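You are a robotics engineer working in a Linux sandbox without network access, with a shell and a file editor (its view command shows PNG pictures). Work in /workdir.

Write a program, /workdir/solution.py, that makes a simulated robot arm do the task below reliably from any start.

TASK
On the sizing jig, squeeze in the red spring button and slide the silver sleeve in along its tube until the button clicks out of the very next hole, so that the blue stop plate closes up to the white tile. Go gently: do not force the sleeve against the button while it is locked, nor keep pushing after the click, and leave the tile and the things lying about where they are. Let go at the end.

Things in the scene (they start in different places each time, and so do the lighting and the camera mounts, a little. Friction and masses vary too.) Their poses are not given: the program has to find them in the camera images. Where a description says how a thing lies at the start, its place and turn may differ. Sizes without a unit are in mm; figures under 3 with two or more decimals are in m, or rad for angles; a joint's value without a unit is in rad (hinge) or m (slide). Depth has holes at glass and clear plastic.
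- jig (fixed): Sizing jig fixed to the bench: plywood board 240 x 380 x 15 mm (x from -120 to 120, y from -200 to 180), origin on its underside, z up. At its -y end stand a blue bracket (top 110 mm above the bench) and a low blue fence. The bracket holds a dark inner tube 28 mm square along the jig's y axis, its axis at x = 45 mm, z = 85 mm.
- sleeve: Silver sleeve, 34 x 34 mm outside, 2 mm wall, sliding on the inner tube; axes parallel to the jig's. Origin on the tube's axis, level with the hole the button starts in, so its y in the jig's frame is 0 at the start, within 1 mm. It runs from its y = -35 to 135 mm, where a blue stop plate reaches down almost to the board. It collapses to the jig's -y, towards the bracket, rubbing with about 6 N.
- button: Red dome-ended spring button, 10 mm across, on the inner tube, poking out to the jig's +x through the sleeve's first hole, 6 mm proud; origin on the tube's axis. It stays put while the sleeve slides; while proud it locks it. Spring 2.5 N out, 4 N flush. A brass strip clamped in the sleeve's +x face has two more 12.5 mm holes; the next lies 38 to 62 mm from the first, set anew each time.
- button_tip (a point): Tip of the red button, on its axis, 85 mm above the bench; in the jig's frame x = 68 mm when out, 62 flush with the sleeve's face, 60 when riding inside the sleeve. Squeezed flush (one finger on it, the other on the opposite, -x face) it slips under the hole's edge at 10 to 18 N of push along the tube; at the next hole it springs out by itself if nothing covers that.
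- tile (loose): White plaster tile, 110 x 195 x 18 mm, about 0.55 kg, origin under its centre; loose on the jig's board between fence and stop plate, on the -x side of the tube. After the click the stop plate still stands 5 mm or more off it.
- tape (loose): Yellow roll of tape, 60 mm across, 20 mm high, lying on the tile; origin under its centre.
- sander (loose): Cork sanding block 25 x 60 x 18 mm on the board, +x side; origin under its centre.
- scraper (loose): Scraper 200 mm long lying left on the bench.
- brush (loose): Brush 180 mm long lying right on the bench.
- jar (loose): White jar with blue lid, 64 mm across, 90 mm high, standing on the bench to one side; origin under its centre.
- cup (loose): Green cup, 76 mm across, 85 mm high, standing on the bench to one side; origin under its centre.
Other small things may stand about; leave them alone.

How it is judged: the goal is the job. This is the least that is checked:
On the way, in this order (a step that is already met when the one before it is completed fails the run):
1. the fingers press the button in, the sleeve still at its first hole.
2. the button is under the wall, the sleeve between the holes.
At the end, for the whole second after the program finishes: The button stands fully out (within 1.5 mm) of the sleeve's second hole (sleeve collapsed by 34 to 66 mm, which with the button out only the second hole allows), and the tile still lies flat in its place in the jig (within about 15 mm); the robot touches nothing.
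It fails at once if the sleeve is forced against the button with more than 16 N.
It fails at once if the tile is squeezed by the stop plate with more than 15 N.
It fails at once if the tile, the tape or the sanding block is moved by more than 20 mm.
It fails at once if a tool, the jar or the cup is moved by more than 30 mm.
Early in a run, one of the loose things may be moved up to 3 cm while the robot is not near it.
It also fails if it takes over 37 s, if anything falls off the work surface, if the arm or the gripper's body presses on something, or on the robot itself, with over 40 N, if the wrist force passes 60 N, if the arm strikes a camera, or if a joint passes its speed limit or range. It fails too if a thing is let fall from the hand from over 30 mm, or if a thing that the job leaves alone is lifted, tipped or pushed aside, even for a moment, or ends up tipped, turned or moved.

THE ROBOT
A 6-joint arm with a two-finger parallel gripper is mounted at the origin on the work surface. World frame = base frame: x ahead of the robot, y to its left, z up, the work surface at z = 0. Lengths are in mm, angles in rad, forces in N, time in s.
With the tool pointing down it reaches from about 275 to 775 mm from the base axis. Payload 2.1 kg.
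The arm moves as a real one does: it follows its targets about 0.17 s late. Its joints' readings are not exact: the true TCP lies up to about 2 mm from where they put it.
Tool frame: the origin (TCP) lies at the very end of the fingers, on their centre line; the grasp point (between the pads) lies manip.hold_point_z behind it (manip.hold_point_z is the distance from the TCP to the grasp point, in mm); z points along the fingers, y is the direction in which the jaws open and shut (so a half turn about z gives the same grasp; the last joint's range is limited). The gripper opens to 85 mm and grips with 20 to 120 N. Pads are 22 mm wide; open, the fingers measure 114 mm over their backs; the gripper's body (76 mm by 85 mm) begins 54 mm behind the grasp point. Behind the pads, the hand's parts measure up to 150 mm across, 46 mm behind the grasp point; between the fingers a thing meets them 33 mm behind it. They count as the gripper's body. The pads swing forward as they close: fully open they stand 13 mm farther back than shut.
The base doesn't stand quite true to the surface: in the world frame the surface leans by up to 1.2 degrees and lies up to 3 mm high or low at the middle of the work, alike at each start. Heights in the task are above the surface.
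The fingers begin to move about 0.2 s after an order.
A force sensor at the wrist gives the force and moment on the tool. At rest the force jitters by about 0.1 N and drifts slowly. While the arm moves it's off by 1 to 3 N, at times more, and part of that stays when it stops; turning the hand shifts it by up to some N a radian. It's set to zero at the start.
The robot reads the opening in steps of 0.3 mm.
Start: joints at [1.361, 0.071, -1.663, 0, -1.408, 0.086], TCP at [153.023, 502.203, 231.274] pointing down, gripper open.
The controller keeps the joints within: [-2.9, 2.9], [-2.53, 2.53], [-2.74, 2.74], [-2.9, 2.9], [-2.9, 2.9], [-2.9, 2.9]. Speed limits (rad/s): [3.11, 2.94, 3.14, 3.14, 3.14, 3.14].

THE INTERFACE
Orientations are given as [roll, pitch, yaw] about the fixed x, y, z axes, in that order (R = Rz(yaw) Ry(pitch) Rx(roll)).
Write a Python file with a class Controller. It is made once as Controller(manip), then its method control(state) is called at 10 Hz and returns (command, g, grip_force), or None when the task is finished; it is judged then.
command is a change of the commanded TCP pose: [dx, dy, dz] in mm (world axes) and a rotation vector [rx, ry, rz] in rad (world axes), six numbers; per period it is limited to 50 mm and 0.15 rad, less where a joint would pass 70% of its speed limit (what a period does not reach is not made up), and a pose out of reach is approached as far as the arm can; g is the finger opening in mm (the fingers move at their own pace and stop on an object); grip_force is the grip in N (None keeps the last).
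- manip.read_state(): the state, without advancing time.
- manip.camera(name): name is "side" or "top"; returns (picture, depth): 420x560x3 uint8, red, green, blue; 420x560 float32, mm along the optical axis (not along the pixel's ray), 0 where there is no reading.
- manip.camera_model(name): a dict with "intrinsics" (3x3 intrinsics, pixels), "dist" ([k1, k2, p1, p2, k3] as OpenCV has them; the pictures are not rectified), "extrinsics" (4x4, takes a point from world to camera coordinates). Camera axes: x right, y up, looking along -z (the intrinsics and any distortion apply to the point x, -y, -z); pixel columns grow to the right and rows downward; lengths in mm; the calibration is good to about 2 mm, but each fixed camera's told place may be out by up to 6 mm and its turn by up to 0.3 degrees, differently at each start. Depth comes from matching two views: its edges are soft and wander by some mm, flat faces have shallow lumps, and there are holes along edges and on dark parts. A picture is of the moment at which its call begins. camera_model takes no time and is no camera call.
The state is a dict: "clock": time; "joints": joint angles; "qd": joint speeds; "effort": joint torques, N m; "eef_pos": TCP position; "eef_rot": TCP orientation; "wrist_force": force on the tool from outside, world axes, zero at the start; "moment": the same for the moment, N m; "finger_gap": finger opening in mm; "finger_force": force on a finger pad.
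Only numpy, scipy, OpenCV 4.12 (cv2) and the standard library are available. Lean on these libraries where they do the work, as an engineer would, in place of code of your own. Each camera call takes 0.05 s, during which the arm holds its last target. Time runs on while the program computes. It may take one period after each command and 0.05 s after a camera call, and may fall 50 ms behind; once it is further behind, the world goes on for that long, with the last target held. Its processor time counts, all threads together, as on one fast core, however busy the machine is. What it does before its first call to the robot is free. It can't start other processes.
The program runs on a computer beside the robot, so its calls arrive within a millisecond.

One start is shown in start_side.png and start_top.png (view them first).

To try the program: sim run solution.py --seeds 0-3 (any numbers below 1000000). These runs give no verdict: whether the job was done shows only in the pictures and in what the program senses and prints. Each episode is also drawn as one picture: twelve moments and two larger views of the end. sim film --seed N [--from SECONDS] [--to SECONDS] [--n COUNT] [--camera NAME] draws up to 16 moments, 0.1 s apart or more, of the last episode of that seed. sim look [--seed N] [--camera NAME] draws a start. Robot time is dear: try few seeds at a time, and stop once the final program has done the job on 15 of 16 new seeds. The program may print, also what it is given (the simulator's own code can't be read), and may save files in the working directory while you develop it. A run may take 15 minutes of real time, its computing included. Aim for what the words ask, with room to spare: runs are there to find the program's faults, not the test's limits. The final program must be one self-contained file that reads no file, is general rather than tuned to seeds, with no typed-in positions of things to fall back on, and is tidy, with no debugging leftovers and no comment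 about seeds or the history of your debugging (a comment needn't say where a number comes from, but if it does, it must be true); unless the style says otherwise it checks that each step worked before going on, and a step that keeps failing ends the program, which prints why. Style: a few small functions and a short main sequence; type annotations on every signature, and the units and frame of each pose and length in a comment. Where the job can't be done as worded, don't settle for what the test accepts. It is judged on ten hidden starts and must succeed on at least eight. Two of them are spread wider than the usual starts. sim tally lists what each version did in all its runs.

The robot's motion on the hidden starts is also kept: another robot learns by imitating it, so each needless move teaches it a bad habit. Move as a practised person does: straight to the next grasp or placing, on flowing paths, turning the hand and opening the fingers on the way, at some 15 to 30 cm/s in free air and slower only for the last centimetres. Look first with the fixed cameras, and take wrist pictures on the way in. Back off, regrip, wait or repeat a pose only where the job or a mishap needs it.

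View /workdir/start_side.png

View /workdir/start_top.png

```bash
cd /workdir; ls -la; sim --help; sim run --help; sim look --help; sim film --help; nproc; python3 -c "import matplotlib"
```

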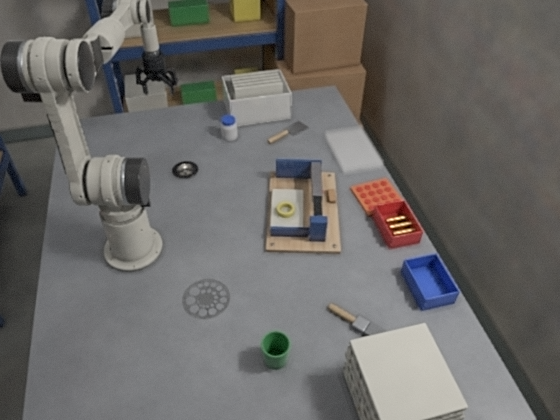

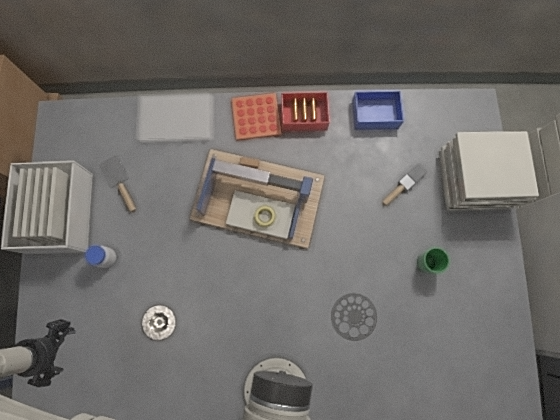

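```text
total 648
drwxr-xr-x  3 agent agent   4096 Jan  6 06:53 .
drwxr-xr-x 23 root  root    4096 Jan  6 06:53 ..
drwxr-xr-x  2 agent agent   4096 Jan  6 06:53 pics
-rw-r--r--  1 agent agent 310729 Jan  1  1970 start_side.png
-rw-r--r--  1 agent agent 336856 Jan  1  1970 start_top.png
usage: sim [-h] {run,look,film,tally} ...

positional arguments:
  {run,look,film,tally}

options:
  -h, --help            show this help message and exit
usage: sim run [-h] [--seeds SEEDS] [--film] program

positional arguments:
  program

options:
  -h, --help     show this help message and exit
  --seeds SEEDS
  --film
usage: sim look [-h] [--seed SEED] [--camera CAMERA]

options:
  -h, --help       show this help message and exit
  --seed SEED
  --camera CAMERA
usage: sim film [-h] [--seed SEED] [--from START] [--to STOP] [--n N]
                [--camera CAMERA]

options:
  -h, --help       show this help message and exit
  --seed SEED
  --from START
  --to STOP
  --n N
  --camera CAMERA
4
Traceback (most recent call last):
  File "<string>", line 1, in <module>
    import matplotlib
ModuleNotFoundError: No module named 'matplotlib'
```

```bash
cd /workdir; mkdir -p data; cat > grab.py <<'E'
import numpy as np, pickle, os, time
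class Controller:
    def __init__(s, manip):
        s.m=manip
    def control(s, st):
        d={'state':st}
        for c in ('top','side'):
            d[c]=[s.m.camera(c) for i in range(6)]
            d[c+'_m']=s.m.camera_model(c)
        print(st, s.m.hold_point_z, d['top_m'], d['side_m'], [a for a in dir(s.m) if a[0]!='_'])
        n=len(os.listdir('/workdir/data'))
        pickle.dump(d,open('/workdir/data/g%d_%d.pkl'%(n,os.getpid()),'wb'))
        return None
E
sim run grab.py --seeds 0-5; ls data pics
```

```text
seed 0: ran (1.9 s)
  peaks (forces smoothed over 0.04 s; joint_speed as a share of its limit): {'wrist_N': 0.02, 'joint_speed': 0.0}
  printed:
    {'clock': 0.0, 'joints': array([ 1.36149094e+00,  7.09454955e-02, -1.66332555e+00,  7.04869332e-05,
           -1.40770854e+00,  8.64849765e-02]), 'qd': array([ 3.47898955e-04, -1.80775362e-04, -1.89188003e-04, -1.86920328e-04,
           -1.40115363e-03, -1.98276157e-05]), 'effort': array([ 2.07203233e-01, -2.40617657e+01,  2.39935857e+01, -8.30298837e-01,
           -4.46127147e-03,  2.25734814e-02]), 'eef_pos': array([152.99830838, 502.17261009, 231.07686925]), 'eef_rot': array([-3.14155679e+00,  3.91493633e-04,  1.27499451e+00]), 'wrist_force': array([0., 0., 0.]), 'moment': array([-4.39764178e-05, -6.18762248e-04,  3.74295719e-04]), 'finger_force': 0.0, 'finger_gap': 85.425} 18.700000000000003 {'intrinsics': array([[395.71814471,   0.        , 275.63710307],
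           [  0.        , 395.71814471, 213.69361762],
           [  0.        ,   0.        ,   1.        ]]), 'dist': array([-0.07123676,  0.        ,  0.        ,  0.        ,  0.        ]), 'extrinsics': array([[-2.62717820e-02, -9.99653266e-01, -1.77231214e-03,
             7.07385098e+00],
           [ 9.78388057e-01, -2.60765873e-02,  2.05126356e-01,
            -5.15780270e+02],
           [-2.05101447e-01,  3.65502585e-03,  9.78733895e-01,
            -1.11973902e+03],
           [ 0.00000000e+00,  0.00000000e+00,  0.00000000e+00,
             1.00000000e+00]])} {'intrinsics': array([[482.97282899,   0.        , 280.22624658],
           [  0.        , 482.97282899, 199.52740011],
           [  0.        ,   0.        ,   1.        ]]), 'dist': array([-0.05510123,  0.        ,  0.        ,  0.        ,  0.        ]), 'extrinsics': array([[ 9.65949501e-01, -2.58453608e-01,  1.19705141e-02,
            -4.95284135e+02],
           [ 1.75213275e-01,  6.87486296e-01,  7.04743145e-01,
            -1.39854923e+02],
           [-1.90372973e-01, -6.78648897e-01,  7.09361548e-01,
            -1.52678269e+03],
           [ 0.00000000e+00,  0.00000000e+00,  0.00000000e+00,
             1.00000000e+00]])} ['Unreachable', 'camera', 'camera_model', 'hold_point_z', 'read_state']
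seed 1: ran (1.9 s)
  peaks (forces smoothed over 0.04 s; joint_speed as a share of its limit): {'wrist_N': 0.02, 'joint_speed': 0.0}
  printed:
    {'clock': 0.0, 'joints': array([ 1.36149798e+00,  7.09519500e-02, -1.66333537e+00,  6.34764630e-05,
           -1.40770655e+00,  8.65036055e-02]), 'qd': array([-1.49194666e-04,  1.69640972e-04, -8.31665031e-05,  8.23363215e-05,
           -1.78972481e-05,  6.07390379e-04]), 'effort': array([  0.21944501, -24.13579166,  24.02152565,  -0.82191531,
             0.0579201 ,   0.05256249]), 'eef_pos': array([152.99619741, 502.16963798, 231.06897108]), 'eef_rot': array([-3.14156492e+00,  4.05130147e-04,  1.27498406e+00]), 'wrist_force': array([0., 0., 0.]), 'moment': array([0.00717181, 0.00478093, 0.00270242]), 'finger_force': 0.0, 'finger_gap': 85.425} 18.700000000000003 {'intrinsics': array([[395.71814471,   0.        , 275.63710307],
           [  0.        , 395.71814471, 213.69361762],
           [  0.        ,   0.        ,   1.        ]]), 'dist': array([-0.07123676,  0.        ,  0.        ,  0.        ,  0.        ]), 'extrinsics': array([[-4.11831860e-02, -9.99120438e-01, -7.89278221e-03,
             2.81982442e+01],
           [ 9.76400861e-01, -4.19203232e-02,  2.11858549e-01,
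            -5.09401842e+02],
           [-2.12003074e-01,  1.01849067e-03,  9.77268468e-01,
            -1.14111835e+03],
           [ 0.00000000e+00,  0.00000000e+00,  0.00000000e+00,
             1.00000000e+00]])} {'intrinsics': array([[482.97282899,   0.        , 280.22624658],
           [  0.        , 482.97282899, 199.52740011],
           [  0.        ,   0.        ,   1.        ]]), 'dist': array([-0.05510123,  0.        ,  0.        ,  0.        ,  0.        ]), 'extrinsics': array([[ 9.58878339e-01, -2.83524294e-01, -1.28959270e-02,
            -4.85811015e+02],
           [ 2.11729840e-01,  6.84332848e-01,  6.97752842e-01,
            -1.63328418e+02],
           [-1.89004776e-01, -6.71790539e-01,  7.16222498e-01,
            -1.52929147e+03],
           [ 0.00000000e+00,  0.00000000e+00,  0.00000000e+00,
             1.00000000e+00]])} ['Unreachable', 'camera', 'camera_model', 'hold_point_z', 'read_state']
seed 2: ran (1.9 s)
  peaks (forces smoothed over 0.04 s; joint_speed as a share of its limit): {'wrist_N': 0.02, 'joint_speed': 0.0}
  printed:
    {'clock': 0.0, 'joints': array([ 1.36150746e+00,  7.09521910e-02, -1.66333084e+00,  6.98301604e-05,
           -1.40771421e+00,  8.65092558e-02]), 'qd': array([-0.00023884, -0.00027917,  0.0009878 ,  0.00037161, -0.00036621,
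           -0.00054839]), 'effort': array([ 2.07406031e-01, -2.41855527e+01,  2.39913796e+01, -8.31424221e-01,
            6.61075708e-04, -4.06714212e-02]), 'eef_pos': array([152.98930694, 502.17081448, 231.07076528]), 'eef_rot': array([-3.14155897e+00,  4.09033285e-04,  1.27498686e+00]), 'wrist_force': array([0., 0., 0.]), 'moment': array([-0.0001101 ,  0.00104191,  0.0007857 ]), 'finger_force': 0.0, 'finger_gap': 85.425} 18.700000000000003 {'intrinsics': array([[395.71814471,   0.        , 275.63710307],
           [  0.        , 395.71814471, 213.69361762],
           [  0.        ,   0.        ,   1.        ]]), 'dist': array([-0.07123676,  0.        ,  0.        ,  0.        ,  0.        ]), 'extrinsics': array([[-1.11872841e-01, -9.93720022e-01,  2.23299917e-03,
             5.15235763e+01],
           [ 9.71766175e-01, -1.08930971e-01,  2.09295354e-01,
            -5.15104488e+02],
           [-2.07737741e-01,  2.55844189e-02,  9.77849921e-01,
            -1.14800035e+03],
           [ 0.00000000e+00,  0.00000000e+00,  0.00000000e+00,
             1.00000000e+00]])} {'intrinsics': array([[482.97282899,   0.        , 280.22624658],
           [  0.        , 482.97282899, 199.52740011],
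           [  0.        ,   0.        ,   1.        ]]), 'dist': array([-0.05510123,  0.        ,  0.        ,  0.        ,  0.        ]), 'extrinsics': array([[ 9.60707693e-01, -2.77107044e-01,  1.58875910e-02,
            -5.10590580e+02],
           [ 1.90719641e-01,  7.00630160e-01,  6.87563377e-01,
            -1.46286374e+02],
           [-2.01659980e-01, -6.57517350e-01,  7.25950540e-01,
            -1.53797903e+03],
           [ 0.00000000e+00,  0.00000000e+00,  0.00000000e+00,
             1.00000000e+00]])} ['Unreachable', 'camera', 'camera_model', 'hold_point_z', 'read_state']
seed 3: ran (1.9 s)
  peaks (forces smoothed over 0.04 s; joint_speed as a share of its limit): {'wrist_N': 0.02, 'joint_speed': 0.0}
  printed:
    {'clock': 0.0, 'joints': array([ 1.36150063e+00,  7.09509238e-02, -1.66333788e+00,  6.90297806e-05,
           -1.40769707e+00,  8.64998945e-02]), 'qd': array([-0.00035722,  0.00040209,  0.00060934,  0.0005147 , -0.00094378,
           -0.00037958]), 'effort': array([ 1.60157756e-01, -2.42691563e+01,  2.39786617e+01, -7.68090859e-01,
            2.73000738e-02, -8.10278943e-03]), 'eef_pos': array([152.9935628 , 502.17242746, 231.06796222]), 'eef_rot': array([-3.14155877e+00,  3.97632874e-04,  1.27498952e+00]), 'wrist_force': array([0., 0., 0.]), 'moment': array([-0.00564596,  0.00088431,  0.00430406]), 'finger_force': 0.0, 'finger_gap': 85.425} 18.700000000000003 {'intrinsics': array([[395.71814471,   0.        , 275.63710307],
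           [  0.        , 395.71814471, 213.69361762],
           [  0.        ,   0.        ,   1.        ]]), 'dist': array([-0.07123676,  0.        ,  0.        ,  0.        ,  0.        ]), 'extrinsics': array([[ 2.31245919e-02, -9.99717896e-01, -5.42039751e-03,
             8.60058631e+00],
           [ 9.83594659e-01,  2.17807225e-02,  1.79073022e-01,
            -4.97581809e+02],
           [-1.78904445e-01, -9.47246459e-03,  9.83820854e-01,
            -1.15865304e+03],
           [ 0.00000000e+00,  0.00000000e+00,  0.00000000e+00,
             1.00000000e+00]])} {'intrinsics': array([[482.97282899,   0.        , 280.22624658],
           [  0.        , 482.97282899, 199.52740011],
           [  0.        ,   0.        ,   1.        ]]), 'dist': array([-0.05510123,  0.        ,  0.        ,  0.        ,  0.        ]), 'extrinsics': array([[ 9.62459987e-01, -2.70985446e-01,  1.54162505e-02,
            -4.85873916e+02],
           [ 1.83568237e-01,  6.91714555e-01,  6.98450912e-01,
            -1.42766883e+02],
           [-1.99933677e-01, -6.69401122e-01,  7.15491903e-01,
            -1.51066891e+03],
           [ 0.00000000e+00,  0.00000000e+00,  0.00000000e+00,
             1.00000000e+00]])} ['Unreachable', 'camera', 'camera_model', 'hold_point_z', 'read_state']
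seed 4: ran (1.9 s)
  peaks (forces smoothed over 0.04 s; joint_speed as a share of its limit): {'wrist_N': 0.02, 'joint_speed': 0.0}
  printed:
    {'clock': 0.0, 'joints': array([ 1.36149964e+00,  7.09522465e-02, -1.66333283e+00,  7.46770651e-05,
           -1.40770508e+00,  8.64994144e-02]), 'qd': array([-9.01260363e-05,  2.13144569e-04,  3.26211539e-04, -2.08612866e-04,
           -1.13355284e-03,  1.51164272e-04]), 'effort': array([  0.19756104, -24.22935323,  23.97840886,  -0.80903758,
            -0.04982448,  -0.03089897]), 'eef_pos': array([152.9921579 , 502.17199292, 231.06948557]), 'eef_rot': array([-3.14155359e+00,  4.02385212e-04,  1.27498809e+00]), 'wrist_force': array([0., 0., 0.]), 'moment': array([ 0.00100155, -0.00187323,  0.00876581]), 'finger_force': 0.0, 'finger_gap': 85.425} 18.700000000000003 {'intrinsics': array([[395.71814471,   0.        , 275.63710307],
           [  0.        , 395.71814471, 213.69361762],
           [  0.        ,   0.        ,   1.        ]]), 'dist': array([-0.07123676,  0.        ,  0.        ,  0.        ,  0.        ]), 'extrinsics': array([[ 9.13884934e-02, -9.95811483e-01,  2.76276282e-03,
            -3.13943059e+01],
           [ 9.72312409e-01,  8.98304310e-02,  2.15729168e-01,
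            -5.15738646e+02],
           [-2.15073763e-01, -1.70288951e-02,  9.76449330e-01,
            -1.13991632e+03],
           [ 0.00000000e+00,  0.00000000e+00,  0.00000000e+00,
             1.00000000e+00]])} {'intrinsics': array([[482.97282899,   0.        , 280.22624658],
           [  0.        , 482.97282899, 199.52740011],
           [  0.        ,   0.        ,   1.        ]]), 'dist': array([-0.05510123,  0.        ,  0.        ,  0.        ,  0.        ]), 'extrinsics': array([[ 9.73831226e-01, -2.27199164e-01,  5.76907951e-03,
            -4.73403086e+02],
           [ 1.59088979e-01,  6.99582905e-01,  6.96616433e-01,
            -1.27480931e+02],
           [-1.62306621e-01, -6.77469039e-01,  7.17420562e-01,
            -1.56939817e+03],
           [ 0.00000000e+00,  0.00000000e+00,  0.00000000e+00,
             1.00000000e+00]])} ['Unreachable', 'camera', 'camera_model', 'hold_point_z', 'read_state']
seed 5: ran (1.9 s)
  peaks (forces smoothed over 0.04 s; joint_speed as a share of its limit): {'wrist_N': 0.02, 'joint_speed': 0.0}
  printed:
    {'clock': 0.0, 'joints': array([ 1.36150116e+00,  7.09447786e-02, -1.66333466e+00,  5.82894320e-05,
           -1.40770374e+00,  8.64905648e-02]), 'qd': array([ 1.83767350e-04,  8.01569854e-04,  1.80222199e-04, -5.29334248e-04,
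           -5.80227196e-04, -3.11298836e-05]), 'effort': array([  0.20314494, -24.33281759,  23.92186594,  -0.78301846,
            -0.06497585,   0.02627455]), 'eef_pos': array([152.99656623, 502.17141493, 231.07335143]), 'eef_rot': array([-3.14156909e+00,  3.94039512e-04,  1.27500112e+00]), 'wrist_force': array([0., 0., 0.]), 'moment': array([-0.00843613, -0.00296708, -0.00071972]), 'finger_force': 0.0, 'finger_gap': 85.425} 18.700000000000003 {'intrinsics': array([[395.71814471,   0.        , 275.63710307],
           [  0.        , 395.71814471, 213.69361762],
           [  0.        ,   0.        ,   1.        ]]), 'dist': array([-0.07123676,  0.        ,  0.        ,  0.        ,  0.        ]), 'extrinsics': array([[-1.60459746e-02, -9.99734813e-01,  1.65175661e-02,
             3.48386317e+00],
           [ 9.79577375e-01, -1.24067455e-02,  2.00684427e-01,
            -5.06197527e+02],
           [-2.00426279e-01,  1.94004112e-02,  9.79516682e-01,
            -1.13486820e+03],
           [ 0.00000000e+00,  0.00000000e+00,  0.00000000e+00,
             1.00000000e+00]])} {'intrinsics': array([[482.97282899,   0.        , 280.22624658],
           [  0.        , 482.97282899, 199.52740011],
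           [  0.        ,   0.        ,   1.        ]]), 'dist': array([-0.05510123,  0.        ,  0.        ,  0.        ,  0.        ]), 'extrinsics': array([[ 9.57231447e-01, -2.89088140e-01, -1.16620555e-02,
            -4.76558177e+02],
           [ 2.12686084e-01,  6.75777498e-01,  7.05754492e-01,
            -1.79411716e+02],
           [-1.96144299e-01, -6.78050751e-01,  7.08360496e-01,
            -1.53286071e+03],
           [ 0.00000000e+00,  0.00000000e+00,  0.00000000e+00,
             1.00000000e+00]])} ['Unreachable', 'camera', 'camera_model', 'hold_point_z', 'read_state']
6 run
data:
g0_886.pkl
g1_884.pkl
g2_887.pkl
g3_882.pkl
g4_3253.pkl
g5_3256.pkl

pics:
```

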